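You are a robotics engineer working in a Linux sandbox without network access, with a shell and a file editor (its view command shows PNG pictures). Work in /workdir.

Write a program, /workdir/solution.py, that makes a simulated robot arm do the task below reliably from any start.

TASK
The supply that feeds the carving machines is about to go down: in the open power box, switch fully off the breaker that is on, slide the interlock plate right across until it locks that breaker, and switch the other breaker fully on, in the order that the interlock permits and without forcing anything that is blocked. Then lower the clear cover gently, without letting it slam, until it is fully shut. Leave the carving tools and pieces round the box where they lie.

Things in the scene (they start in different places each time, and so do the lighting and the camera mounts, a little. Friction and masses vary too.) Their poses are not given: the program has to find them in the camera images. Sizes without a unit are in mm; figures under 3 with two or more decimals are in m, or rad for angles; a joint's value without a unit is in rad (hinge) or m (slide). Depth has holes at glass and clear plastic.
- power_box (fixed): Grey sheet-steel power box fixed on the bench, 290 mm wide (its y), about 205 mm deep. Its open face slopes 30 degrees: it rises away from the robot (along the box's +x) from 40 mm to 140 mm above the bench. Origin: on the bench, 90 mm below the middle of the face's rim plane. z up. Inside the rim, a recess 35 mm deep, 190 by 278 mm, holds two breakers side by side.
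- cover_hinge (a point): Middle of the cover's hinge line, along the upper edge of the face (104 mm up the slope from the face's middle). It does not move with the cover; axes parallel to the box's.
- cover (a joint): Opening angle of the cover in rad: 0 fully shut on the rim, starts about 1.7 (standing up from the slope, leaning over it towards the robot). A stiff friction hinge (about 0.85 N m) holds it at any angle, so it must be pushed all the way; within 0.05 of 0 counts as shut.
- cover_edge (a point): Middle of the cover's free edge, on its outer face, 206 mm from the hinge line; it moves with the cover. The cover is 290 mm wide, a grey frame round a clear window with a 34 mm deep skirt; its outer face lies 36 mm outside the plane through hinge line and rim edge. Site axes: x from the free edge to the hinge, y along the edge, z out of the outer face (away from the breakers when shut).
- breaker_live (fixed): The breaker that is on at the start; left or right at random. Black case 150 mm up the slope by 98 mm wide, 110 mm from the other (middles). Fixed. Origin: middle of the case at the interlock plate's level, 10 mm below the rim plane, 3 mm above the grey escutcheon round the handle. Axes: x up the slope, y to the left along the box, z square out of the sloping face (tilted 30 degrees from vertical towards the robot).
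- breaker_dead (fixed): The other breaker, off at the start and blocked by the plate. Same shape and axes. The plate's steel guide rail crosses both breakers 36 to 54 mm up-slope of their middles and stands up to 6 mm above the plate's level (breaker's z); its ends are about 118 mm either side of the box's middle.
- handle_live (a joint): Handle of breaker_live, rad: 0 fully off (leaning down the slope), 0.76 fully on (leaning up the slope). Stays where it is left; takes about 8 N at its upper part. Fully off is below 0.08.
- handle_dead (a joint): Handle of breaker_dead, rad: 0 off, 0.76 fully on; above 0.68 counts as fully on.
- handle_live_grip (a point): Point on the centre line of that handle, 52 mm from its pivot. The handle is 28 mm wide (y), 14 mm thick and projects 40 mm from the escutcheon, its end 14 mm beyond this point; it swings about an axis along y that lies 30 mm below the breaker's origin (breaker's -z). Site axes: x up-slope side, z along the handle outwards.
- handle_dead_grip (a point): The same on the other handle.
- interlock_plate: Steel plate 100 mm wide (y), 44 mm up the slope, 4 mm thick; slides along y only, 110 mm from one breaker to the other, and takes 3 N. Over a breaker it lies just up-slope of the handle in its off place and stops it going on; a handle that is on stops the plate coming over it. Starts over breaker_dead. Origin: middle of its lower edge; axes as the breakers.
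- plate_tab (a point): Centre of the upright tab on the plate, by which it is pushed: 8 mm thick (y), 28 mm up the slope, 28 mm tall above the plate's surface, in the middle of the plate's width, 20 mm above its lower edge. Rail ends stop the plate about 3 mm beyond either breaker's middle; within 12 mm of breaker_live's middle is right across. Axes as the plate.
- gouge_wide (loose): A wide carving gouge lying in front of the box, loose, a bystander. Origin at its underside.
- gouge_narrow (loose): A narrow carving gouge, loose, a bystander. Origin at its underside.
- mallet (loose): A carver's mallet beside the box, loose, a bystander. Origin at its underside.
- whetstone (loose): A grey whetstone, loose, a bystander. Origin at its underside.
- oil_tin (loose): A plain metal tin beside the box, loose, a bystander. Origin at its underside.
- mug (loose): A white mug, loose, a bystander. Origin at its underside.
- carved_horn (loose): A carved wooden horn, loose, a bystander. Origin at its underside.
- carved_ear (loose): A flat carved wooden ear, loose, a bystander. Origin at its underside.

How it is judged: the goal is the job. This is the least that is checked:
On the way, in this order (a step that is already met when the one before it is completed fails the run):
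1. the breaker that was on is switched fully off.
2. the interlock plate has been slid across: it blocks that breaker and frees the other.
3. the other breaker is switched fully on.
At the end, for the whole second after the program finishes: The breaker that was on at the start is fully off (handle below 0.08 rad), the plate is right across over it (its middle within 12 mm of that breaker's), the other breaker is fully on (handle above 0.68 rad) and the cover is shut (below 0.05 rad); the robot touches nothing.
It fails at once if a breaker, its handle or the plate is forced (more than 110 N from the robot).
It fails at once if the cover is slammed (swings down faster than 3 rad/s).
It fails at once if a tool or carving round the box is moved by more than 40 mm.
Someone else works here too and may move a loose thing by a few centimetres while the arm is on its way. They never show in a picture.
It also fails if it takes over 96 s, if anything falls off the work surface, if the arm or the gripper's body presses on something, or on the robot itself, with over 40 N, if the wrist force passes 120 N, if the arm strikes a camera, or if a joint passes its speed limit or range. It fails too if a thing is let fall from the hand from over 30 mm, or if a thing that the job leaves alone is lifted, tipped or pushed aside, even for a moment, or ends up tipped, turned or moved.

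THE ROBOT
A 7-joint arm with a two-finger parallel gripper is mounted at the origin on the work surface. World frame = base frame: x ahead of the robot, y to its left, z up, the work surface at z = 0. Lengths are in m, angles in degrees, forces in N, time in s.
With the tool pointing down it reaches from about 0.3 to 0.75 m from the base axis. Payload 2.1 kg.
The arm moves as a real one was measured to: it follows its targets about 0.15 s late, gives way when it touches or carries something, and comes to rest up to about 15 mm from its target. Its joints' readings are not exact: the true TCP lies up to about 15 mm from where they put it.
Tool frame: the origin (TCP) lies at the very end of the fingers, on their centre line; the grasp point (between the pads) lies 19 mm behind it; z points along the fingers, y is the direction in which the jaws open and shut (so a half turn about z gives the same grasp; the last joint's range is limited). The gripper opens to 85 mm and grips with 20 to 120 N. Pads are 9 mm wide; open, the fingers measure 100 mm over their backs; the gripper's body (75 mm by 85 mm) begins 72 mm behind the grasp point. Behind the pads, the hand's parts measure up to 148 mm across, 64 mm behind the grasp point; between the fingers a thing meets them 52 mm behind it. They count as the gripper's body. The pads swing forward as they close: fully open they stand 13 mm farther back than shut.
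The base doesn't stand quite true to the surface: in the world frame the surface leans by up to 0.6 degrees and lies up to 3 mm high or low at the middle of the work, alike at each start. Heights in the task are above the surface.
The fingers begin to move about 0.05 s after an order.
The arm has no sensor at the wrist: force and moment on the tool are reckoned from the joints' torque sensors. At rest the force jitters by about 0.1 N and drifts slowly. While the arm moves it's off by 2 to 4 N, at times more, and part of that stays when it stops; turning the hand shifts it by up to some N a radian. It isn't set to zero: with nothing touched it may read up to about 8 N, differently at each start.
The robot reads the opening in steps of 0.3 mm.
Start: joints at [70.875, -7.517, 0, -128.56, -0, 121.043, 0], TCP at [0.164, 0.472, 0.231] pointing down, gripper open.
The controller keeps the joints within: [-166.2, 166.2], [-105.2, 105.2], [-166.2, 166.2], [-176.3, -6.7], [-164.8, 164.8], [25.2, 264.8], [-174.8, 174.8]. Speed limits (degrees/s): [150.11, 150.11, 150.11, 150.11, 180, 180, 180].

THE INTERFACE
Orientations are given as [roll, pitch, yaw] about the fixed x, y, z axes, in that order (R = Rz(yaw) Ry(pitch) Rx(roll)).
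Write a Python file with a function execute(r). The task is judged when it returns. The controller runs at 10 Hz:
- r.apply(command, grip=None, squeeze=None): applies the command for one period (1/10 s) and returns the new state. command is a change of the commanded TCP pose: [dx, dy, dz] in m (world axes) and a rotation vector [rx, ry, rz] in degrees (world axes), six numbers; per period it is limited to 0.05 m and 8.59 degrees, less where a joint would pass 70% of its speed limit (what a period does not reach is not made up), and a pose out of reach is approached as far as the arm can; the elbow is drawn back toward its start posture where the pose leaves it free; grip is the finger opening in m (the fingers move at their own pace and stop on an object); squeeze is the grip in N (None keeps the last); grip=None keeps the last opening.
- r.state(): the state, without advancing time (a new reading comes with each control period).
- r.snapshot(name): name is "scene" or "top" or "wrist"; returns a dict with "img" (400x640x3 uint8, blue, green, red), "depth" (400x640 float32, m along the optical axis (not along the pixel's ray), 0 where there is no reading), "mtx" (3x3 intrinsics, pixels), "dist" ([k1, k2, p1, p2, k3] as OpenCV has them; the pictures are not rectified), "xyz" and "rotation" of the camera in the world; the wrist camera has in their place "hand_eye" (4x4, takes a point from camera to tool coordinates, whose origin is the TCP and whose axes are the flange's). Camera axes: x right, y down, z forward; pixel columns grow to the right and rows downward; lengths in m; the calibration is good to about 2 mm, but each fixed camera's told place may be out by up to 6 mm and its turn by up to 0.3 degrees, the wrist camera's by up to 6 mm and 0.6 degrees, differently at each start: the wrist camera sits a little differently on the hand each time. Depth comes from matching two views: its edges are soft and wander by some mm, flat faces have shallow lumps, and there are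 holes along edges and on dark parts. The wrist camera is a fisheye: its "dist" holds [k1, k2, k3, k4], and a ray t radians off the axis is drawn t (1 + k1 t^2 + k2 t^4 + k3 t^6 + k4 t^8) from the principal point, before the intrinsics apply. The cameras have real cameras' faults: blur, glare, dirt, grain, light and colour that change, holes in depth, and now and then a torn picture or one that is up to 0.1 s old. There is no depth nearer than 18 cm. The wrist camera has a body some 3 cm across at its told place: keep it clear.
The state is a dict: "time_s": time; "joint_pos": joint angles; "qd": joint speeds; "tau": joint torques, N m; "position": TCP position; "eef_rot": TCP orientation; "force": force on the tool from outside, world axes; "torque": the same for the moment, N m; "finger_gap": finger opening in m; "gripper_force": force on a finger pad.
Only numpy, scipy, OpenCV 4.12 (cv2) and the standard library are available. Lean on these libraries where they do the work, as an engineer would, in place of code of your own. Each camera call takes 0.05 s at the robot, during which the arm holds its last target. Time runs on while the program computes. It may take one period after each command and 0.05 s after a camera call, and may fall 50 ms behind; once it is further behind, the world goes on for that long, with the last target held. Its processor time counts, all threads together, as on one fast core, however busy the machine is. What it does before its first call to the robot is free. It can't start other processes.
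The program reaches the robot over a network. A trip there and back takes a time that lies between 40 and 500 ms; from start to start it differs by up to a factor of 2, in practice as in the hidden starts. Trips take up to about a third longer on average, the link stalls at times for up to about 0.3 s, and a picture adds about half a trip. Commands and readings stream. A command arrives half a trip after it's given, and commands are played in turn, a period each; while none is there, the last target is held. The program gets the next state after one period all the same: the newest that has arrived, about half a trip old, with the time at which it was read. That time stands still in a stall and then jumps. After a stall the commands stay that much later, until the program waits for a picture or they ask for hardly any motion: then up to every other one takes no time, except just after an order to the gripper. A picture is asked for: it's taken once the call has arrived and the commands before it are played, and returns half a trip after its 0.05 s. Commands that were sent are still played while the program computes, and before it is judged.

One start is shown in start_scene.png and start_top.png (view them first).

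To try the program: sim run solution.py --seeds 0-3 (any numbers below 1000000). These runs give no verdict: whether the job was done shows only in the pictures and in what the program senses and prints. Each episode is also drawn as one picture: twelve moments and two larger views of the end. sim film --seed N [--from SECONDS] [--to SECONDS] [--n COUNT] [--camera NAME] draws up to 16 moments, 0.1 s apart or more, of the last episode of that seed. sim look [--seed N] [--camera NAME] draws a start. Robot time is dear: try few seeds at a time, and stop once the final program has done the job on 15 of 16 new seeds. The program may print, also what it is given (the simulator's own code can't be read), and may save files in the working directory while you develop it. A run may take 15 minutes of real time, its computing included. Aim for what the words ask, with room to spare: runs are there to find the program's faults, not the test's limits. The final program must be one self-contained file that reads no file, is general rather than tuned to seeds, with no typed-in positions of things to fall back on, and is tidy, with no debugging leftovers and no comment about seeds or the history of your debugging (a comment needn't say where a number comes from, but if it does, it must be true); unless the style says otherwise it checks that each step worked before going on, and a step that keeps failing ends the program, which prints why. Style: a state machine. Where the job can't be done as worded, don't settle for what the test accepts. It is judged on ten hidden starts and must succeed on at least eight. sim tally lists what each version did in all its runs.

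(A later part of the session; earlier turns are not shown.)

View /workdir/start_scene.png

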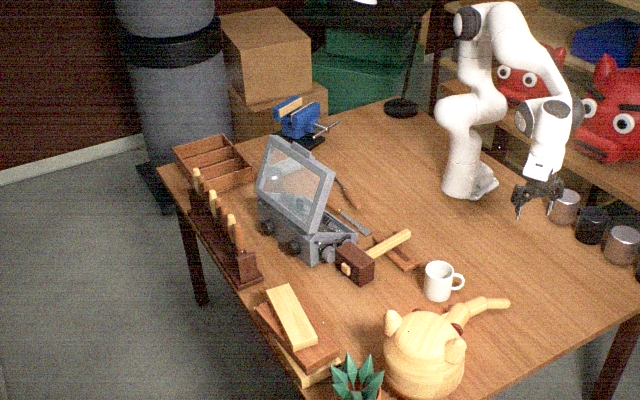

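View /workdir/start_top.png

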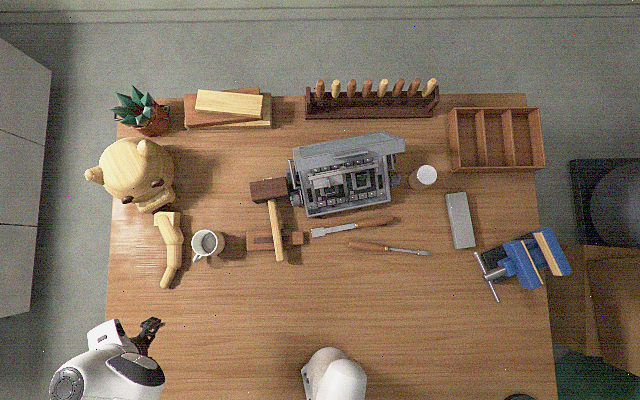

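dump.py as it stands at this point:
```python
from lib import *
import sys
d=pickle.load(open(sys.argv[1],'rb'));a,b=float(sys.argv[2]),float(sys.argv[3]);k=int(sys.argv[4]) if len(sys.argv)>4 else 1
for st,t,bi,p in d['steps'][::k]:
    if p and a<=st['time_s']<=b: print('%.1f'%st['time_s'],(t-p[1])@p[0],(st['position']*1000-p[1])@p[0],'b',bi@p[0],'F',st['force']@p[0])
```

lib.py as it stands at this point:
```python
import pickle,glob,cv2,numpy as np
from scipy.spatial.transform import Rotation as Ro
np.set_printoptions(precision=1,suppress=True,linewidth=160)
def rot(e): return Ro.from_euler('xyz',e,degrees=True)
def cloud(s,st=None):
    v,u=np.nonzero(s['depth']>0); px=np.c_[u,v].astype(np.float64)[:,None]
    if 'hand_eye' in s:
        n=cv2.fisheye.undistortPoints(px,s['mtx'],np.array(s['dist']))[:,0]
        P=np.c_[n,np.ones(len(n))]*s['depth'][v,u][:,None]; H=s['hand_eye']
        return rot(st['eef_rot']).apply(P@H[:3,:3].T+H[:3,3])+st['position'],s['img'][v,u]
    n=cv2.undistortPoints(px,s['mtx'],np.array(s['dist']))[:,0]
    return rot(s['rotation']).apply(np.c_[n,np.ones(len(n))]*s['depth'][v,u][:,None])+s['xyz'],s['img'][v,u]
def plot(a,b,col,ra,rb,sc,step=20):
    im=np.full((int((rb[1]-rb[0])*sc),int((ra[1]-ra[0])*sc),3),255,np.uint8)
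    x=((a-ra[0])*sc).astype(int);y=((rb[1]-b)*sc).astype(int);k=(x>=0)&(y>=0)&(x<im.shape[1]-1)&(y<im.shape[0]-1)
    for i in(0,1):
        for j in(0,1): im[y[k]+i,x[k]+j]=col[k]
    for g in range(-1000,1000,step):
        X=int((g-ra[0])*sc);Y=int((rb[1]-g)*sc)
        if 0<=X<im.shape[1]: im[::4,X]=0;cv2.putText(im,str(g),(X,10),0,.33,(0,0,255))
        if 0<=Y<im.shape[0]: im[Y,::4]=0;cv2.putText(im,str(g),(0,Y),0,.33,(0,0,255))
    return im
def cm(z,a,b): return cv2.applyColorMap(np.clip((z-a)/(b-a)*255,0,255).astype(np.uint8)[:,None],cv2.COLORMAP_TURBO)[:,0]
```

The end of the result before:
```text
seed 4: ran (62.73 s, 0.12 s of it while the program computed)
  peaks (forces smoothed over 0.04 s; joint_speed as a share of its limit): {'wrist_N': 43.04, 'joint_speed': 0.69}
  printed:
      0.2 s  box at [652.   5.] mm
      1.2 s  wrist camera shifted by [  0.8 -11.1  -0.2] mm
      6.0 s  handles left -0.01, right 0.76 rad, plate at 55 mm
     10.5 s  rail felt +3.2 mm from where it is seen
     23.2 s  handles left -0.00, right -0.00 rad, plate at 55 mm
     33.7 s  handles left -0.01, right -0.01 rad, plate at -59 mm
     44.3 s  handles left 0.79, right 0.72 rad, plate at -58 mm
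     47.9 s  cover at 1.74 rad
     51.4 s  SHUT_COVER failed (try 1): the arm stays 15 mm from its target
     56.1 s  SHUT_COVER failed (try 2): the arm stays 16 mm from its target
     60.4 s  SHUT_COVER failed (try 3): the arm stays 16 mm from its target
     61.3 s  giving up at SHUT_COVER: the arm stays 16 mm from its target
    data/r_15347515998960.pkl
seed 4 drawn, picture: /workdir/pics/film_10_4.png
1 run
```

```bash
cd /workdir; python3 dump.py data/r_15347515998960.pkl 6 52 2; python3 - <<'E'
from lib import *
d=pickle.load(open('data/r_15347515998960.pkl','rb'))
W=[s[1] for s in d['shots'] if s[0]=='wrist']
def dv(w): 
    c=cv2.applyColorMap(np.clip((w['depth']-.17)/0.3*255,0,255).astype(np.uint8),cv2.COLORMAP_TURBO);c[w['depth']==0]=0;return c
cv2.imwrite('z.png',np.vstack([np.hstack([W[0]['img'],dv(W[0]),dv(W[1])]),np.hstack([w['img'] for w in W[4:7]]),np.hstack([dv(w) for w in W[4:7]]),np.hstack([W[7]['img'],dv(W[7]),dv(W[2])])]))
for s in d['steps'][::15]: print(round(s[0]['time_s'],1),s[0]['joint_pos'],s[0]['eef_rot'],abs(s[0]['qd']).max())
E
```

View /workdir/z.png

View /workdir/pics/film_10_4.png

```text
6.3 [ 24.7 -12.9  84.4] [ 19.3 -17.3  85.6] b [0. 0. 0.] F [-3.3  2.8 -0.3]
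6.5 [29.4 -9.9 70.3] [ 20.3 -17.5  83.8] b [0. 0. 0.] F [-2.9  1.9  0.6]
6.7 [36.2 -5.6 50.1] [ 24.2 -15.6  69.8] b [0. 0. 0.] F [-2.2  1.3 -1.1]
6.9 [42.3 -1.7 31.9] [ 30.4 -10.8  46.7] b [0. 0. 0.] F [-2.   2.2 -0.7]
7.1 [45.  0. 24.] [36.  -6.5 29.5] b [0. 0. 0.] F [-2.   2.6 -0.7]
7.3 [45.  0. 24.] [39.1 -4.6 24.7] b [0. 0. 0.] F [-1.4  2.8 -0.8]
7.5 [45.  0. 24.] [40.1 -4.5 25.1] b [0. 0. 0.] F [-2.8  2.9 -0.8]
7.7 [45.  0. 24.] [40.7 -4.7 25.3] b [ 1.5  1.5 -0.4] F [-3.3  2.6 -1.4]
7.9 [45.  0. 24.] [41.5 -3.8 25.7] b [ 2.8  2.9 -0.8] F [-2.7  3.4 -1.6]
8.1 [45.  0. 24.] [43.  -2.5 26.4] b [ 3.8  4.  -1.4] F [-3.1  3.3 -1.4]
8.3 [45.  0. 24.] [43.8 -1.4 26.2] b [ 4.4  4.7 -2.2] F [-2.7  3.7 -1. ]
8.5 [45.  0. 24.] [44.2 -0.6 25.2] b [ 4.7  5.1 -2.5] F [-3.   3.7 -0.9]
8.7 [45. -0. 21.] [44.4 -0.4 23.7] b [ 5.   5.3 -2.5] F [-2.4  2.5 -0.9]
8.9 [45. -0. 18.] [44.3 -0.3 20.9] b [ 5.2  5.4 -2.5] F [-1.8  1.8 -0.1]
9.1 [45.  0. 15.] [44.4 -0.1 17.6] b [ 5.4  5.5 -2.5] F [-2.1  1.8  0. ]
9.3 [45.  0. 12.] [44.6  0.  14.7] b [ 5.6  5.5 -2.5] F [-2.8  1.8  0.3]
9.5 [45.  0.  9.] [44.7  0.1 11.7] b [ 5.7  5.5 -2.5] F [-2.5  2.   0.8]
9.7 [45.  0.  6.] [44.8  0.2  9.2] b [ 5.8  5.4 -2.5] F [-6.2  0.8  8.1]
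9.9 [45.  0.  7.] [44.9  0.2  9.3] b [ 5.8  5.4 -2.5] F [-5.4  0.9  6.4]
10.1 [45.   0.  14.2] [45.5  0.7  9.7] b [ 5.8  5.4 -2.5] F [-2.   1.8 -0.7]
10.3 [45.   0.  26.8] [47.9  2.6 10.9] b [ 5.8  5.4 -2.5] F [-3.1  1.9  0.2]
10.5 [45.   0.  46.3] [54.7  7.4 22. ] b [ 5.8  5.4 -2.5] F [-2.7  2.7 -0.8]
10.7 [46.8 -5.9 47.1] [59.   8.8 37.2] b [ 5.8  5.4 -2.5] F [-3.3  2.8 -0.2]
10.9 [ 46.9 -35.7  48.9] [54.7 -6.6 39.7] b [ 5.8  5.4 -2.5] F [-3.6  4.6  0.9]
11.1 [ 47. -55.  50.] [ 54.4 -43.7  38.3] b [ 5.8  5.4 -2.5] F [-3.1  2.1 -0.3]
11.3 [ 47. -55.  50.] [ 53.4 -55.   41.1] b [ 5.8  5.4 -2.5] F [-3.4  2.7  0.4]
11.5 [ 47. -55.  50.] [ 52.6 -53.   41.6] b [ 5.8  5.4 -2.5] F [-2.9  3.   0.4]
11.7 [ 47. -55.  50.] [ 52.5 -52.4  41.6] b [ 4.9  5.1 -1.2] F [-2.8  2.9 -0.3]
11.9 [ 47. -55.  50.] [ 51.8 -51.8  41.7] b [3.1 4.2 1.5] F [-2.   2.9 -0.3]
12.1 [ 47. -55.  50.] [ 50.6 -52.6  43.6] b [1.7 3.2 4.1] F [-1.8  2.7 -1.2]
12.3 [ 47. -55.  50.] [ 49.2 -53.7  46.6] b [0.6 2.5 5.9] F [-1.8  3.  -1.2]
12.5 [ 47. -55.  50.] [ 47.8 -54.5  49. ] b [0.  2.1 6.8] F [-2.   3.5 -0.8]
12.7 [ 47.  -55.   48.5] [ 47.  -54.8  49.9] b [0.  2.1 6.8] F [-2.4  3.3  0.1]
12.9 [ 47.  -55.   38.6] [ 46.  -55.6  49.8] b [0.  2.1 6.8] F [-2.7  2.9 -0.2]
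13.1 [ 47.  -55.   25.4] [ 43.3 -57.3  46.9] b [0.  2.1 6.8] F [-2.3  2.9  0.4]
13.3 [ 47.  -55.   15.5] [ 37.9 -58.2  35.4] b [0.  2.1 6.8] F [-1.9  3.   0.5]
13.5 [ 47. -55.  14.] [ 38.5 -57.3  24.6] b [0.  2.1 6.8] F [-3.3  1.9 -0.7]
13.7 [ 47. -55.  14.] [ 40.2 -56.1  22.1] b [0.  2.1 6.8] F [-3.2  3.3 -0.3]
13.9 [ 47. -55.  14.] [ 42.5 -56.2  22.9] b [0.  2.1 6.8] F [-2.4  3.2 -0.6]
14.1 [ 47. -55.  14.] [ 43.5 -56.   22.6] b [0.  2.1 6.8] F [-2.2  2.6 -0.3]
14.3 [ 47. -55.  14.] [ 44.1 -55.8  21.9] b [0.  2.1 6.8] F [-2.6  3.2 -0.6]
14.5 [ 47. -55.  14.] [ 44.1 -55.7  21.8] b [1.  2.4 4.3] F [-2.5  3.3 -0.6]
14.7 [ 47. -55.  14.] [ 44.2 -55.6  21. ] b [1.9 2.6 1.8] F [-2.4  3.3 -0.3]
14.9 [ 47. -55.  14.] [ 43.7 -55.3  18.6] b [ 2.8  2.8 -0.2] F [-2.5  2.6 -0.3]
15.1 [ 47. -55.  14.] [ 43.5 -55.1  16.5] b [ 3.9  2.8 -1.5] F [-2.1  1.  -0.8]
15.3 [ 47. -55.  14.] [ 44.  -55.1  15.2] b [ 5.   2.9 -2.2] F [-2.4  1.8 -1.2]
15.5 [ 47. -55.  14.] [ 44.8 -55.2  14.6] b [ 5.9  2.9 -2.6] F [-2.5  1.8 -0.4]
15.7 [ 44. -55.  14.] [ 45.7 -55.2  14.2] b [ 5.9  3.  -2.7] F [-2.4  1.9  0.1]
15.9 [ 38. -55.  14.] [ 45.1 -54.3  13.1] b [ 5.9  3.  -2.7] F [-1.8  1.9  0.6]
16.1 [ 32. -55.  14.] [ 38.8 -53.5  11.2] b [ 5.9  2.7 -2.3] F [-2.8  2.3 -0.5]
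16.3 [ 26. -55.  14.] [ 38.  -53.4  11.9] b [ 5.9  2.2 -1.5] F [-0.4  1.3 -2.5]
16.5 [ 20. -55.  14.] [ 35.9 -53.1  12.7] b [ 5.9  1.6 -0.8] F [ 2.1  2.5 -1. ]
16.7 [ 14. -55.  14.] [ 32.4 -52.9  14. ] b [ 5.9  1.  -0.5] F [3.4 2.6 0.5]
16.9 [  8. -55.  14.] [ 28.5 -52.6  15.2] b [ 5.9  0.3 -0.6] F [2.6 1.5 2.5]
17.1 [  2. -55.  14.] [ 24.3 -52.4  16.3] b [ 5.9 -0.4 -1.1] F [3.1 2.7 5.9]
17.3 [ -4. -55.  14.] [ 20.5 -52.1  17.1] b [ 5.9 -1.3 -1.9] F [3.7 2.4 7.8]
17.5 [ -8.5 -55.   14. ] [ 15.7 -51.9  17.7] b [ 5.9 -2.2 -3. ] F [ 4.9  3.6 10.3]
17.7 [-11.5 -55.   14. ] [ 11.9 -51.8  18. ] b [ 5.9 -3.3 -4.2] F [ 3.7  4.8 12.3]
17.9 [-14.5 -55.   14. ] [  7.9 -52.   17.7] b [ 5.9 -4.3 -5.5] F [2.9 5.6 9.9]
18.1 [-17.5 -55.   14. ] [ -0.1 -52.8  15.7] b [ 5.9 -5.2 -6.5] F [3.1 5.4 2.9]
18.3 [-20.5 -55.   14. ] [ -5.3 -52.9  14.5] b [ 5.9 -5.9 -6.9] F [1.4 4.5 3.8]
18.5 [-23.5 -55.   14. ] [ -6.7 -52.8  14.2] b [ 5.9 -6.6 -7. ] F [3.4 5.1 2.3]
18.7 [-26.5 -55.   14. ] [ -8.2 -52.7  13.9] b [ 5.9 -7.3 -7.1] F [2.8 5.1 2.4]
18.9 [-29.5 -55.   14. ] [ -8.6 -52.7  13.9] b [ 5.9 -8.  -7.1] F [4.8 5.8 2.3]
19.1 [-32.5 -55.   14. ] [ -8.7 -52.6  13.9] b [ 5.9 -8.7 -7. ] F [6.  6.  0.9]
19.3 [-35.5 -55.   14. ] [ -8.7 -52.6  13.9] b [ 5.9 -9.5 -7. ] F [ 7.5  7.  -0. ]
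19.5 [-38.5 -55.   14. ] [ -8.7 -52.5  14. ] b [  5.9 -10.3  -7. ] F [ 9.2  7.7 -0.2]
19.7 [-41.5 -55.   14. ] [ -8.8 -52.5  14. ] b [  5.9 -11.1  -7. ] F [10.6  8.6 -1. ]
19.9 [-44.5 -55.   14. ] [ -8.8 -52.5  14. ] b [  5.9 -11.9  -7. ] F [11.5  9.4 -0.9]
20.1 [-47.5 -55.   14. ] [ -8.8 -52.4  14.1] b [  5.9 -12.7  -7. ] F [13.   9.8 -2.5]
20.3 [-50.5 -55.   14. ] [ -8.8 -52.4  14.1] b [  5.9 -13.5  -7. ] F [14.8 10.  -3.2]
20.5 [-53.5 -55.   14. ] [ -8.8 -52.4  14.2] b [  5.9 -14.3  -7.1] F [16.6 11.2 -3.7]
20.7 [-56.5 -55.   14. ] [ -8.9 -52.3  14.2] b [  5.9 -15.2  -7.1] F [17.9 11.2 -4.3]
20.9 [-55. -55.  14.] [ -8.9 -52.3  14.3] b [  5.9 -15.2  -7.1] F [19.1 11.3 -4.3]
21.1 [-36.7 -55.   14. ] [ -8.5 -52.4  14.3] b [  5.9 -15.2  -7.1] F [12.1 11.6  4.8]
21.3 [-14.6 -55.   14. ] [ -7.4 -53.5  13.9] b [  5.9 -15.2  -7.1] F [1.9 8.3 6.1]
21.5 [ -3.9 -55.   14. ] [ -3.9 -68.1   7.5] b [  5.9 -15.2  -7.1] F [-4.2  2.6 -0.3]
21.7 [ -3.9 -55.   26.7] [  2.3 -72.4   6.1] b [  5.9 -15.2  -7.1] F [-1.6  3.3  1. ]
21.9 [ -3.9 -55.   46.3] [  7.7 -71.   12.8] b [  5.9 -15.2  -7.1] F [-2.3  1.8 -0.9]
22.1 [  1.4 -50.7  52.8] [ 11.7 -69.7  31.3] b [  5.9 -15.2  -7.1] F [-2.6  2.   0.2]
22.3 [ 24.7 -31.8  65.2] [ 13.8 -64.1  43.4] b [  5.9 -15.2  -7.1] F [-4.3  2.7 -1. ]
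22.5 [ 30.  -27.5  68. ] [ 32.5 -45.5  55.9] b [  5.9 -15.2  -7.1] F [-2.5  2.7 -0.2]
22.7 [ 30.  -27.5  68. ] [ 37.9 -40.3  60.7] b [  5.9 -15.2  -7.1] F [-2.3  2.4 -0.9]
22.9 [ 30.  -27.5  68. ] [ 37.7 -43.1  60.4] b [  5.9 -15.2  -7.1] F [-2.3  2.2 -0.9]
23.3 [ 32.  -29.9  68.9] [ 39.5 -44.4  61.4] b [  6.  -15.2  -7. ] F [-2.6  1.9  0.6]
23.5 [ 30.8 -18.5  66.9] [ 39.  -42.4  61.4] b [  6.  -15.2  -7. ] F [-2.2  1.2  0.1]
23.7 [27.8  8.6 62.2] [ 33.4 -23.9  61.8] b [  6.  -15.2  -7. ] F [-2.9  1.   0.3]
23.9 [24.2 41.  56.6] [27.   7.7 59. ] b [  6.  -15.2  -7. ] F [-2.7  2.4  0.4]
24.1 [21.2 68.1 52. ] [23.3 39.4 53.5] b [  6.  -15.2  -7. ] F [-2.9  1.8 -0.7]
24.3 [20.  79.5 50. ] [22.  60.8 47.9] b [  6.  -15.2  -7. ] F [-2.6  3.3 -0.7]
24.5 [20.  79.5 50. ] [23.  65.4 44.7] b [  6.  -15.2  -7. ] F [-3.5  2.7 -1. ]
24.7 [20.  79.5 50. ] [23.  65.9 44.6] b [  5.5 -13.   -6.2] F [-2.9  2.7 -0.3]
24.9 [20.  79.5 50. ] [23.  66.8 44.7] b [ 4.5 -8.7 -4.5] F [-3.2  2.6 -0.7]
25.1 [20.  79.5 50. ] [23.4 70.3 45.3] b [ 3.5 -4.9 -2.8] F [-2.8  1.9 -0.8]
25.3 [20.  79.5 50. ] [22.2 75.1 46.5] b [ 2.5 -2.4 -1.4] F [-3.6  1.9  0.1]
25.5 [20.  79.5 50. ] [21.4 78.1 47.8] b [ 1.9 -1.3 -0.4] F [-2.9  1.4 -0.8]
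25.7 [20.  79.5 50. ] [21.2 79.2 48.6] b [ 1.7 -1.  -0. ] F [-2.2  2.5 -0.9]
25.9 [20.  79.5 44.4] [20.8 79.6 48.6] b [ 1.7 -1.  -0. ] F [-1.9  2.5 -0.1]
26.1 [20.  79.5 32. ] [18.3 78.2 45.6] b [ 1.7 -1.  -0. ] F [-1.2  3.1  0.8]
26.3 [20.  79.5 19.6] [14.8 75.4 34.5] b [ 1.7 -1.  -0. ] F [-3.   2.8 -1.1]
26.5 [20.  79.5 14. ] [13.8 74.4 22.2] b [ 1.7 -1.  -0. ] F [-3.8  1.9 -0.6]
26.7 [20.  79.5 14. ] [14.4 74.3 16.7] b [ 1.7 -1.  -0. ] F [-3.5  2.7  0.4]
26.9 [20.  79.5 14. ] [15.3 75.  16.7] b [ 1.7 -1.  -0. ] F [-3.8  3.3  0.8]
27.1 [20.  79.5 14. ] [15.2 75.  16.5] b [ 3.2  0.4 -0.9] F [-3.6  3.3  0.8]
27.3 [20.  79.5 14. ] [16.4 76.2 16.5] b [ 4.7  1.8 -1.7] F [-2.7  3.1  1. ]
27.5 [20.  79.5 14. ] [18.1 78.  16.6] b [ 5.7  2.7 -2.5] F [-2.4  2.5  0.6]
27.7 [20.  79.5 14. ] [19.5 79.2 16. ] b [ 6.2  3.1 -3.3] F [-2.2  2.1  0.1]
27.9 [20. 75. 14.] [20.1 79.6 15. ] b [ 6.3  3.1 -3.9] F [-2.8  2.6  0.5]
28.1 [20. 66. 14.] [21.3 73.8 13.1] b [ 6.2  3.1 -4. ] F [-4.3  2.  -0.2]
28.3 [20. 57. 14.] [23.6 62.1  9.9] b [ 5.5  3.1 -3.5] F [-2.2  2.  -0.6]
28.5 [20. 48. 14.] [23.8 53.9  7.7] b [ 4.3  3.1 -2. ] F [-3.2  2.2  0.4]
28.7 [20. 39. 14.] [23.8 52.1  7.5] b [3.1 3.1 0.1] F [-2.9  4.6  1.9]
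28.9 [20. 30. 14.] [23.7 43.1  7.6] b [1.9 3.1 2.2] F [-2.9  5.  -1.1]
29.1 [20. 21. 14.] [23.5 32.9  7.8] b [0.8 3.1 4.2] F [-1.6  7.3 -3.1]
29.3 [20. 12. 14.] [22.7 24.7  9.2] b [-0.3  3.1  6.1] F [-1.7  5.1 -3.8]
29.5 [20.  3. 14.] [21.5 16.  11.3] b [-1.1  3.1  7.5] F [-2.8  4.  -3.5]
29.7 [20. -6. 14.] [20.5  6.8 13.1] b [-1.5  3.1  8.2] F [-2.2  5.1 -3.6]
29.9 [ 20. -15.  14.] [19.9 -3.1 14.3] b [-1.6  3.1  8.4] F [-1.4  4.8 -3. ]
30.1 [ 20. -24.  14.] [ 19.5 -12.8  14.7] b [-1.5  3.1  8.2] F [-1.6  6.2 -2.4]
30.3 [ 20. -33.  14.] [ 19.5 -22.   14.8] b [-1.4  3.1  8. ] F [-1.6  6.2 -3.3]
30.5 [ 20. -42.  14.] [ 19.5 -30.8  14.8] b [-1.2  3.1  7.7] F [-2.4  6.2 -1.6]
30.7 [ 20. -48.  14.] [ 19.4 -39.5  14.9] b [-1.   3.1  7.5] F [-1.9  6.3 -1.8]
30.9 [ 20. -51.  14.] [ 19.5 -45.   15. ] b [-0.8  3.1  7.1] F [-2.5  5.1 -2.1]
31.1 [ 20. -54.  14.] [ 19.5 -46.3  15. ] b [-0.7  3.1  6.8] F [-2.5  5.2 -1.8]
31.3 [ 20. -57.  14.] [ 19.5 -49.1  15.1] b [-0.5  3.1  6.5] F [-2.4  4.8 -0.7]
31.5 [ 20. -60.  14.] [ 19.5 -51.8  15.1] b [-0.3  3.1  6.1] F [-2.4  4.3  0.3]
31.7 [ 20. -63.  14.] [ 19.5 -54.4  15.1] b [-0.2  3.1  5.8] F [-2.5  4.   0.3]
31.9 [ 20.  -60.6  14. ] [ 19.5 -57.2  15.2] b [-0.2  3.1  5.8] F [-2.3  4.   1.1]
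32.1 [ 20.  -49.4  14. ] [ 19.2 -56.9  15.2] b [-0.2  3.1  5.8] F [-4.  -0.1  0. ]
32.3 [ 20.  -49.4  26.7] [ 18.1 -46.8  16.7] b [-0.2  3.1  5.8] F [-4.   3.  -1.1]
32.5 [ 20.  -49.4  46.3] [ 24.  -45.8  24.9] b [-0.2  3.1  5.8] F [-3.8  2.  -2. ]
32.7 [ 22.6 -42.3  54.7] [ 29.8 -45.9  44.4] b [-0.2  3.1  5.8] F [-2.1  2.5  0.8]
32.9 [ 30.  -21.8  68. ] [ 28.8 -37.9  57.2] b [-0.2  3.1  5.8] F [-2.6  0.5 -0.8]
33.1 [ 30.  -21.8  68. ] [ 31.8 -15.5  70.4] b [-0.2  3.1  5.8] F [-2.9  3.4  0.8]
33.3 [ 30.  -21.8  68. ] [ 32.  -17.7  71.9] b [-0.2  3.1  5.8] F [-3.1  2.3 -0.7]
33.5 [ 30.  -21.8  68. ] [ 32.4 -20.   71.9] b [-0.2  3.1  5.8] F [-2.8  3.4 -1.1]
33.8 [ 27.7 -19.5  68.2] [ 32.2 -19.8  72.6] b [-0.2  3.1  5.8] F [-2.5  2.8 -1.2]
34.1 [13.2 -5.1 64.7] [ 24.7 -12.   72. ] b [-0.2  3.1  5.8] F [-2.4  2.6 -0.8]
34.3 [-8.6 16.7 59.3] [15.2 -3.2 71.3] b [-0.2  3.1  5.8] F [-1.9  0.8 -0.8]
34.5 [-30.4  38.5  54. ] [-11.   19.3  67.6] b [-0.2  3.1  5.8] F [-2.3  1.8 -0.4]
34.7 [-44.8  52.9  50.5] [-34.9  40.5  62.5] b [-0.2  3.1  5.8] F [-2.9  2.4 -0.2]
34.9 [-47.  55.  50.] [-50.2  55.2  57.6] b [-0.2  3.1  5.8] F [-2.8  2.2 -0. ]
35.1 [-47.  55.  50.] [-53.   57.4  55.2] b [-0.2  3.1  5.8] F [-2.6  2.3 -0.1]
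35.3 [-47.  55.  50.] [-52.4  57.   55.2] b [0.7 2.7 5. ] F [-2.5  2.2  0.1]
35.5 [-47.  55.  50.] [-52.3  56.8  55.2] b [2.4 2.1 3.3] F [-3.1  2.2 -0.2]
35.7 [-47.  55.  50.] [-52.2  56.7  55.2] b [4.1 1.5 1.6] F [-3.4  2.3 -0.1]
35.9 [-47.  55.  50.] [-51.3  54.8  54.8] b [ 5.8  1.1 -0. ] F [-3.6  2.8  0.5]
36.1 [-47.  55.  50.] [-49.9  53.9  53.6] b [ 7.   1.3 -1.5] F [-3.   3.5 -0.4]
36.3 [-47.  55.  50.] [-48.6  54.   52.4] b [ 7.9  1.6 -2.5] F [-2.7  3.  -0.6]
36.5 [-47.  55.  50.] [-47.4  54.4  51.1] b [ 8.1  1.8 -2.9] F [-2.8  2.5 -0.8]
36.7 [-47.   55.   44.4] [-46.8  54.8  50.1] b [ 8.1  1.8 -2.9] F [-2.8  2.5 -0.6]
36.9 [-47.  55.  32.] [-47.3  55.   46.8] b [ 8.1  1.8 -2.9] F [-2.4  2.8 -0.4]
37.1 [-47.   55.   19.6] [-47.9  54.1  37. ] b [ 8.1  1.8 -2.9] F [-3.5  2.1 -1.1]
37.3 [-47.  55.  14.] [-47.9  53.1  27.1] b [ 8.1  1.8 -2.9] F [-3.3  2.6  0.8]
37.5 [-47.  55.  14.] [-47.   52.7  14.8] b [ 8.1  1.8 -2.9] F [-2.6  2.2 -0.5]
37.7 [-47.  55.  14.] [-46.   53.6  13.5] b [ 8.1  1.8 -2.9] F [-3.1  2.8 -0.6]
37.9 [-47.  55.  14.] [-45.8  54.   13.5] b [ 8.1  1.9 -2.9] F [-3.4  2.1 -1.3]
38.1 [-41.  55.  14.] [-45.8  54.   13.5] b [ 8.1  2.3 -2.7] F [-3.5  2.  -1.2]
38.3 [-35.  55.  14.] [-41.2  54.6  14. ] b [ 8.1  2.5 -2.6] F [-3.   1.4  0.1]
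38.5 [-29.  55.  14.] [-35.9  55.1  14.2] b [ 8.1  2.6 -2.6] F [-4.7  1.5  1.4]
38.7 [-23.  55.  14.] [-35.3  55.1  14. ] b [ 8.1  2.6 -2.7] F [-10.4   0.8   7.5]
38.8 [-17.  55.  14.] [-35.1  55.1  13.8] b [ 8.1  2.5 -2.7] F [-14.1   0.5  12.4]
39.1 [-11.  55.  14.] [-34.1  55.1  14.3] b [ 8.1  2.5 -2.6] F [-16.7   0.7  16.9]
39.3 [-5. 55. 14.] [-28.6  55.   16.6] b [ 8.1  2.5 -2.9] F [-18.   -1.6  20.2]
39.5 [ 1. 55. 14.] [-14.4  55.5  18.7] b [ 8.1  2.5 -4. ] F [-11.4   1.2   8.5]
39.7 [ 7. 55. 14.] [-3.9 55.6 18.6] b [ 8.1  2.3 -5.5] F [-8.1  1.5  6.3]
39.9 [10. 55. 14.] [ 1.7 55.6 17.8] b [ 8.1  2.1 -6.9] F [-9.5  0.3 10.2]
40.1 [13. 55. 14.] [ 6.6 55.5 17.2] b [ 8.1  1.9 -8.1] F [-8.5  0.7  8.9]
40.2 [16. 55. 14.] [ 8.1 55.4 16.9] b [ 8.1  1.8 -9. ] F [-7.8  0.8  8.8]
40.5 [19. 55. 14.] [ 9.3 55.4 16.3] b [ 8.1  1.7 -9.9] F [-14.1  -2.9  24.7]
40.7 [22. 55. 14.] [ 9.4 55.3 16.3] b [  8.1   1.5 -10.6] F [-15.3  -2.8  26. ]
40.9 [25. 55. 14.] [ 9.6 55.2 16.4] b [  8.1   1.4 -11.3] F [-16.6  -2.9  27.2]
41.1 [28. 55. 14.] [ 9.8 55.2 16.4] b [  8.1   1.4 -12.1] F [-18.7  -3.   28.6]
41.3 [31. 55. 14.] [10.  55.1 16.5] b [  8.1   1.3 -12.9] F [-20.4  -3.   29.7]
41.5 [34. 55. 14.] [10.2 55.  16.5] b [  8.1   1.3 -13.7] F [-21.5  -3.3  30.8]
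41.7 [37. 55. 14.] [10.3 54.9 16.6] b [  8.1   1.3 -14.5] F [-22.9  -3.7  32.3]
41.9 [40. 55. 14.] [10.5 54.8 16.6] b [  8.1   1.3 -14.9] F [-23.7  -4.1  33.8]
42.1 [27.8 55.  14. ] [10.6 54.7 16.7] b [  8.1   1.3 -14.9] F [-25.4  -3.5  36. ]
42.3 [ 9. 55. 14.] [ 9.9 54.8 16.5] b [  8.1   1.3 -14.9] F [-16.   -4.2  34.2]
42.5 [ 5.4 55.  17.7] [ 7.4 55.2 12.9] b [  8.1   1.3 -14.9] F [-3.7  2.6  5.8]
42.7 [ 5.4 55.  37.3] [ 3.2 55.   2. ] b [  8.1   1.3 -14.9] F [-6.1  1.8  7.5]
42.9 [ 5.4 55.  50. ] [ 5.3 55.1  7.4] b [  8.1   1.3 -14.9] F [-7.1  2.5 -3. ]
43.1 [17.7 41.2 59. ] [11.3 57.1 23.2] b [  8.1   1.3 -14.9] F [-5.4  3.  -2.9]
43.3 [30.  27.5 68. ] [15.  52.1 31.8] b [  8.1   1.3 -14.9] F [-13.2   8.6  -3.5]
43.5 [30.  27.5 68. ] [39.5 30.8 45.8] b [  8.1   1.3 -14.9] F [-1.3  1.   0.9]
43.7 [30.  27.5 68. ] [44.3 25.9 51.1] b [  8.1   1.3 -14.9] F [-3.5  3.3 -0.2]
43.9 [30.  27.5 68. ] [41.1 28.  50.2] b [  8.1   1.3 -14.9] F [-2.3  2.  -1.6]
44.4 [30.2 27.7 67.8] [40.9 29.  50. ] b [0. 0. 0.] F [-2.8  2.9 -1.1]
44.6 [31.2 26.  79.9] [42.8 27.2 59.1] b [0. 0. 0.] F [-1.7  1.3  0.4]
44.8 [ 33.7  21.5 110.6] [47.9 26.4 87.4] b [0. 0. 0.] F [-3.7  2.5 -2.3]
45.0 [ 37.1  15.5 151.7] [ 56.3  20.5 123.8] b [0. 0. 0.] F [-2.6  2.6 -0.2]
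45.2 [ 40.6   9.2 194.9] [ 52.4  13.8 150.8] b [0. 0. 0.] F [-4.2  1.6  0.6]
45.4 [ 43.6   3.8 231.8] [ 49.5  10.8 178.1] b [0. 0. 0.] F [-3.   2.2 -1.3]
45.6 [ 45.4   0.5 254.3] [ 52.5   8.5 208.4] b [0. 0. 0.] F [-2.9  2.9 -0.7]
45.8 [ 49.5  -0.  257.3] [ 51.    5.2 230.5] b [0. 0. 0.] F [-3.9  2.7  0.7]
46.0 [ 75.7   0.  256.1] [ 54.4   0.9 234.4] b [0. 0. 0.] F [-4.6  1.6 -0.4]
46.2 [116.7   0.  254.3] [ 83.1  -1.9 237.7] b [0. 0. 0.] F [-2.9  1.6  1.6]
46.4 [160.6   0.  252.3] [115.7  -0.3 228.9] b [0. 0. 0.] F [-1.9  0.9 -0.3]
46.6 [195.7  -0.  250.8] [140.6   9.9 232.2] b [0. 0. 0.] F [-4.8  4.4 -3. ]
46.8 [210.    0.  250.2] [186.5   2.5 253.5] b [0. 0. 0.] F [0.3 1.6 2.7]
47.0 [210.    0.  250.2] [183.4   2.9 225.7] b [0. 0. 0.] F [-1.6  0.9 -1. ]
47.2 [210.    0.  250.2] [180.6  13.1 221.6] b [0. 0. 0.] F [-1.9  0.9 -0.5]
47.3 [210.    0.  250.2] [181.7  13.4 224.6] b [0. 0. 0.] F [-2.9  1.3  0.2]
47.6 [210.    0.  250.2] [181.9  12.  225.4] b [0. 0. 0.] F [-3.3  1.5  0.8]
48.0 [210.    0.  250.2] [182.2  12.2 225. ] b [0. 0. 0.] F [-2.8  2.   0.3]
48.2 [206.8   0.  251.3] [177.2  13.4 227.2] b [0. 0. 0.] F [-1.2  2.2 -0.8]
48.4 [226.6  -0.  243.1] [185.6   9.2 228.9] b [0. 0. 0.] F [-2.2  2.4  0.4]
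48.6 [226.6  -0.  243.1] [197.8   7.8 225.4] b [0. 0. 0.] F [-1.6  1.7  0.9]
48.8 [226.6  -0.  243.1] [197.4  11.  219.2] b [0. 0. 0.] F [-2.6  2.9  0. ]
49.0 [226.6  -0.  243.1] [198.2  10.6 219.4] b [ 4.6 -1.8  3.9] F [-2.4  2.1  0. ]
49.2 [226.6  -0.  243.1] [198.3  10.  219.8] b [13.7 -5.1 11.4] F [-2.6  2.6  0.2]
49.4 [226.6  -0.  243.1] [203.9   7.6 224.7] b [18.8 -8.1 12.2] F [-1.9  1.9  0.6]
49.6 [226.6  -0.  243.1] [214.    3.1 233.6] b [ 21.3 -10.1  10.7] F [-1.6  3.1 -0.5]
49.8 [226.6  -0.  243.1] [217.6   0.4 233.6] b [ 22.8 -10.8   9.9] F [-2.6  1.9  0.8]
50.0 [226.6  -0.  243.1] [219.7  -0.9 230.1] b [ 23.3 -10.8   9.6] F [-2.5  1.9  0.4]
50.2 [226.6  -0.  243.1] [221.1  -0.9 229.4] b [ 23.  -10.4   9.7] F [-2.8  1.6  0.4]
50.4 [226.6  -0.  243.1] [221.5  -0.7 229.4] b [ 22.4 -10.1  10.1] F [-3.3  1.9 -0.4]
50.6 [226.6  -0.  243.1] [221.3  -0.  229.4] b [21.8 -9.9 10.5] F [-3.   2.4 -0.8]
50.8 [226.6  -0.  243.1] [220.8   0.9 229.5] b [ 21.2 -10.   10.8] F [-3.   1.7 -1.4]
51.0 [226.6  -0.  243.1] [220.4   1.5 229.6] b [ 20.7 -10.3  11.1] F [-2.4  1.7 -1.7]
51.2 [226.6  -0.  243.1] [220.    2.  229.7] b [ 20.4 -10.8  11.3] F [-2.   2.5 -2.2]
51.4 [226.6  -0.  243.1] [219.8   2.1 229.6] b [ 20.1 -11.4  11.4] F [-1.9  2.5 -1.5]
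51.6 [231.8  -0.  240.3] [219.7   1.7 229.8] b [ 20.1 -11.4  11.4] F [-2.   2.4 -1.3]
51.8 [246.9   0.  232.3] [221.1   0.1 229.8] b [ 20.1 -11.4  11.4] F [-2.4  1.8 -1. ]
0.1 [  70.9   -7.6   -0.  -128.7    0.   121.     0. ] [-180.     0.1   70.9] 0.1876009395878436
2.2 [  65.8  -14.3   -2.9 -137.5   -4.4  124.7    5.4] [177.2  -1.8  60.1] 24.467541062962088
3.7 [  18.6  -21.3   -6.  -156.9  -34.5  160.    38.8] [174.4 -28.2   5.2] 37.67279214499946
5.2 [  -4.8    1.7    3.  -138.8  -59.5  169.6   69.3] [178.2 -35.2 -14.3] 27.532131662309865
7.1 [   0.1   16.8   -2.8 -125.6  -64.6  171.8   74.7] [178.7 -34.9 -14.5] 11.464122326878874
8.6 [   6.4   18.3   -8.9 -124.1  -62.7  172.9   74.8] [178.9 -35.7 -15. ] 4.2819942624937415
10.1 [  12.9   21.3  -15.8 -122.7  -58.4  175.3   72.3] [178.9 -35.5 -15. ] 7.217367272209256
11.6 [  10.6   13.9  -18.1 -129.9  -50.9  177.3   59.6] [178.9 -35.7 -14.8] 2.059144249596053
13.1 [  13.5   12.6  -21.4 -132.   -50.4  177.8   59. ] [178.8 -35.3 -14.8] 6.002184574133753
14.6 [  19.3   17.9  -27.1 -130.4  -41.9  181.5   53.4] [179.2 -35.2 -15.1] 8.172085673087592
16.1 [  23.1   20.1  -29.5 -131.4  -30.   183.6   43.8] [179.5 -34.8 -15.1] 10.302175740162419
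17.6 [  33.9   20.5  -37.8 -138.9  -15.6  192.    33.1] [-179.   -37.   -15.2] 9.813434496863751
19.1 [  33.8   20.8  -34.7 -142.3   -3.5  195.5   22.9] [-179.1  -37.1  -15. ] 6.709018336297718
20.6 [  30.4   21.2  -29.6 -143.5    4.2  200.3   15.9] [-178.5  -39.6  -14.8] 3.7075408029701595
22.1 [  34.5   17.4  -34.4 -141.8   10.2  192.2    8.6] [179.7 -37.6 -14.7] 29.865989000104957
23.8 [  55.4   16.8  -49.8 -138.2   11.6  183.    12.9] [-179.   -36.   -14.2] 16.876314964314368
25.3 [  62.3   25.5  -50.1 -131.8    7.5  180.2   27. ] [-179.5  -36.4  -14.2] 5.782706955549562
26.8 [  55.5   29.   -44.2 -128.7    3.4  179.7   31.5] [179.1 -34.9 -14.2] 2.468091186798701
28.3 [  52.    29.2  -42.7 -127.6   -0.2  179.8   33.5] [178.7 -35.  -14.6] 5.406957423377266
29.8 [  46.9   25.3  -42.5 -133.7   -2.3  185.2   30.3] [179.2 -35.8 -15.6] 4.749092209518065
31.3 [  36.8   21.5  -37.3 -137.    -2.4  188.    23.2] [179.2 -35.6 -15. ] 4.484731507331373
32.8 [  49.2   16.9  -48.3 -140.3    1.5  187.1   19.3] [179.7 -37.3 -14.6] 31.197294650528747
34.5 [  68.1   17.3  -59.4 -142.3    2.7  182.6   24.7] [-179.9  -34.3  -13.4] 19.382901781011633
36.0 [  74.1   23.7  -58.4 -143.6    7.2  184.9   30.1] [179.3 -34.5 -14.2] 3.99701348011655
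37.5 [  60.2   28.3  -45.9 -139.     7.2  187.7   30.1] [179.  -34.6 -14.2] 6.5747273409747065
39.0 [  58.5   28.3  -45.  -137.3    7.2  187.    30.1] [179.8 -34.8 -15.1] 5.195765336574515
40.5 [  52.4   27.2  -42.1 -131.7    5.4  183.4   28.5] [-179.   -35.3  -15.7] 1.8177399375412286
42.0 [  48.3   25.2  -39.  -129.9    2.2  178.8   28.5] [-179.5  -32.4  -14.8] 3.34427256103019
43.5 [  56.9   23.4  -50.2 -132.9   -1.2  181.7   31.2] [179.9 -37.3 -15.6] 13.221433836977248
45.3 [ 118.9   14.4 -113.1 -140.7  -10.   169.5   33.4] [179.3 -37.6 -14.6] 93.12013595776102
46.8 [ 116.5   -9.8 -106.5 -100.5  -27.1  123.9   31.1] [174.9 -25.7 -10.9] 61.981201336053836
48.5 [ 120.9  -26.  -103.2  -92.8  -40.   115.6   36.4] [178.1 -22.  -11.5] 18.939784211323563
50.0 [ 125.2  -32.1 -103.2  -85.   -45.1  109.5   36.9] [178.6 -21.5 -12.6] 3.9599739358267367
51.5 [ 125.6  -34.1 -101.7  -84.1  -47.3  107.8   36.9] [178.2 -21.2 -11.5] 0.8611577316670544
53.0 [ 129.7  -38.2 -102.6  -78.6  -50.6  105.1   36.9] [178.7 -21.2 -12.2] 10.810366571642309
54.5 [124.9 -38.1 -98.  -82.8 -50.6 105.1  37.2] [178.9 -20.3 -11.2] 1.3359916677865453
56.0 [124.5 -37.8 -97.8 -83.3 -50.6 105.1  37.3] [178.5 -20.3 -11. ] 0.11693457958572219
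57.5 [126.1 -37.8 -99.1 -82.  -50.6 105.1  37.5] [178.7 -20.6 -11.4] 11.47584735621945
59.0 [124.9 -37.8 -98.1 -83.  -50.6 105.1  37.5] [178.6 -20.4 -11.3] 0.15752196121234044
60.5 [124.9 -37.7 -98.1 -83.1 -50.6 105.1  37.5] [178.5 -20.4 -11.3] 0.19560809574192262
```

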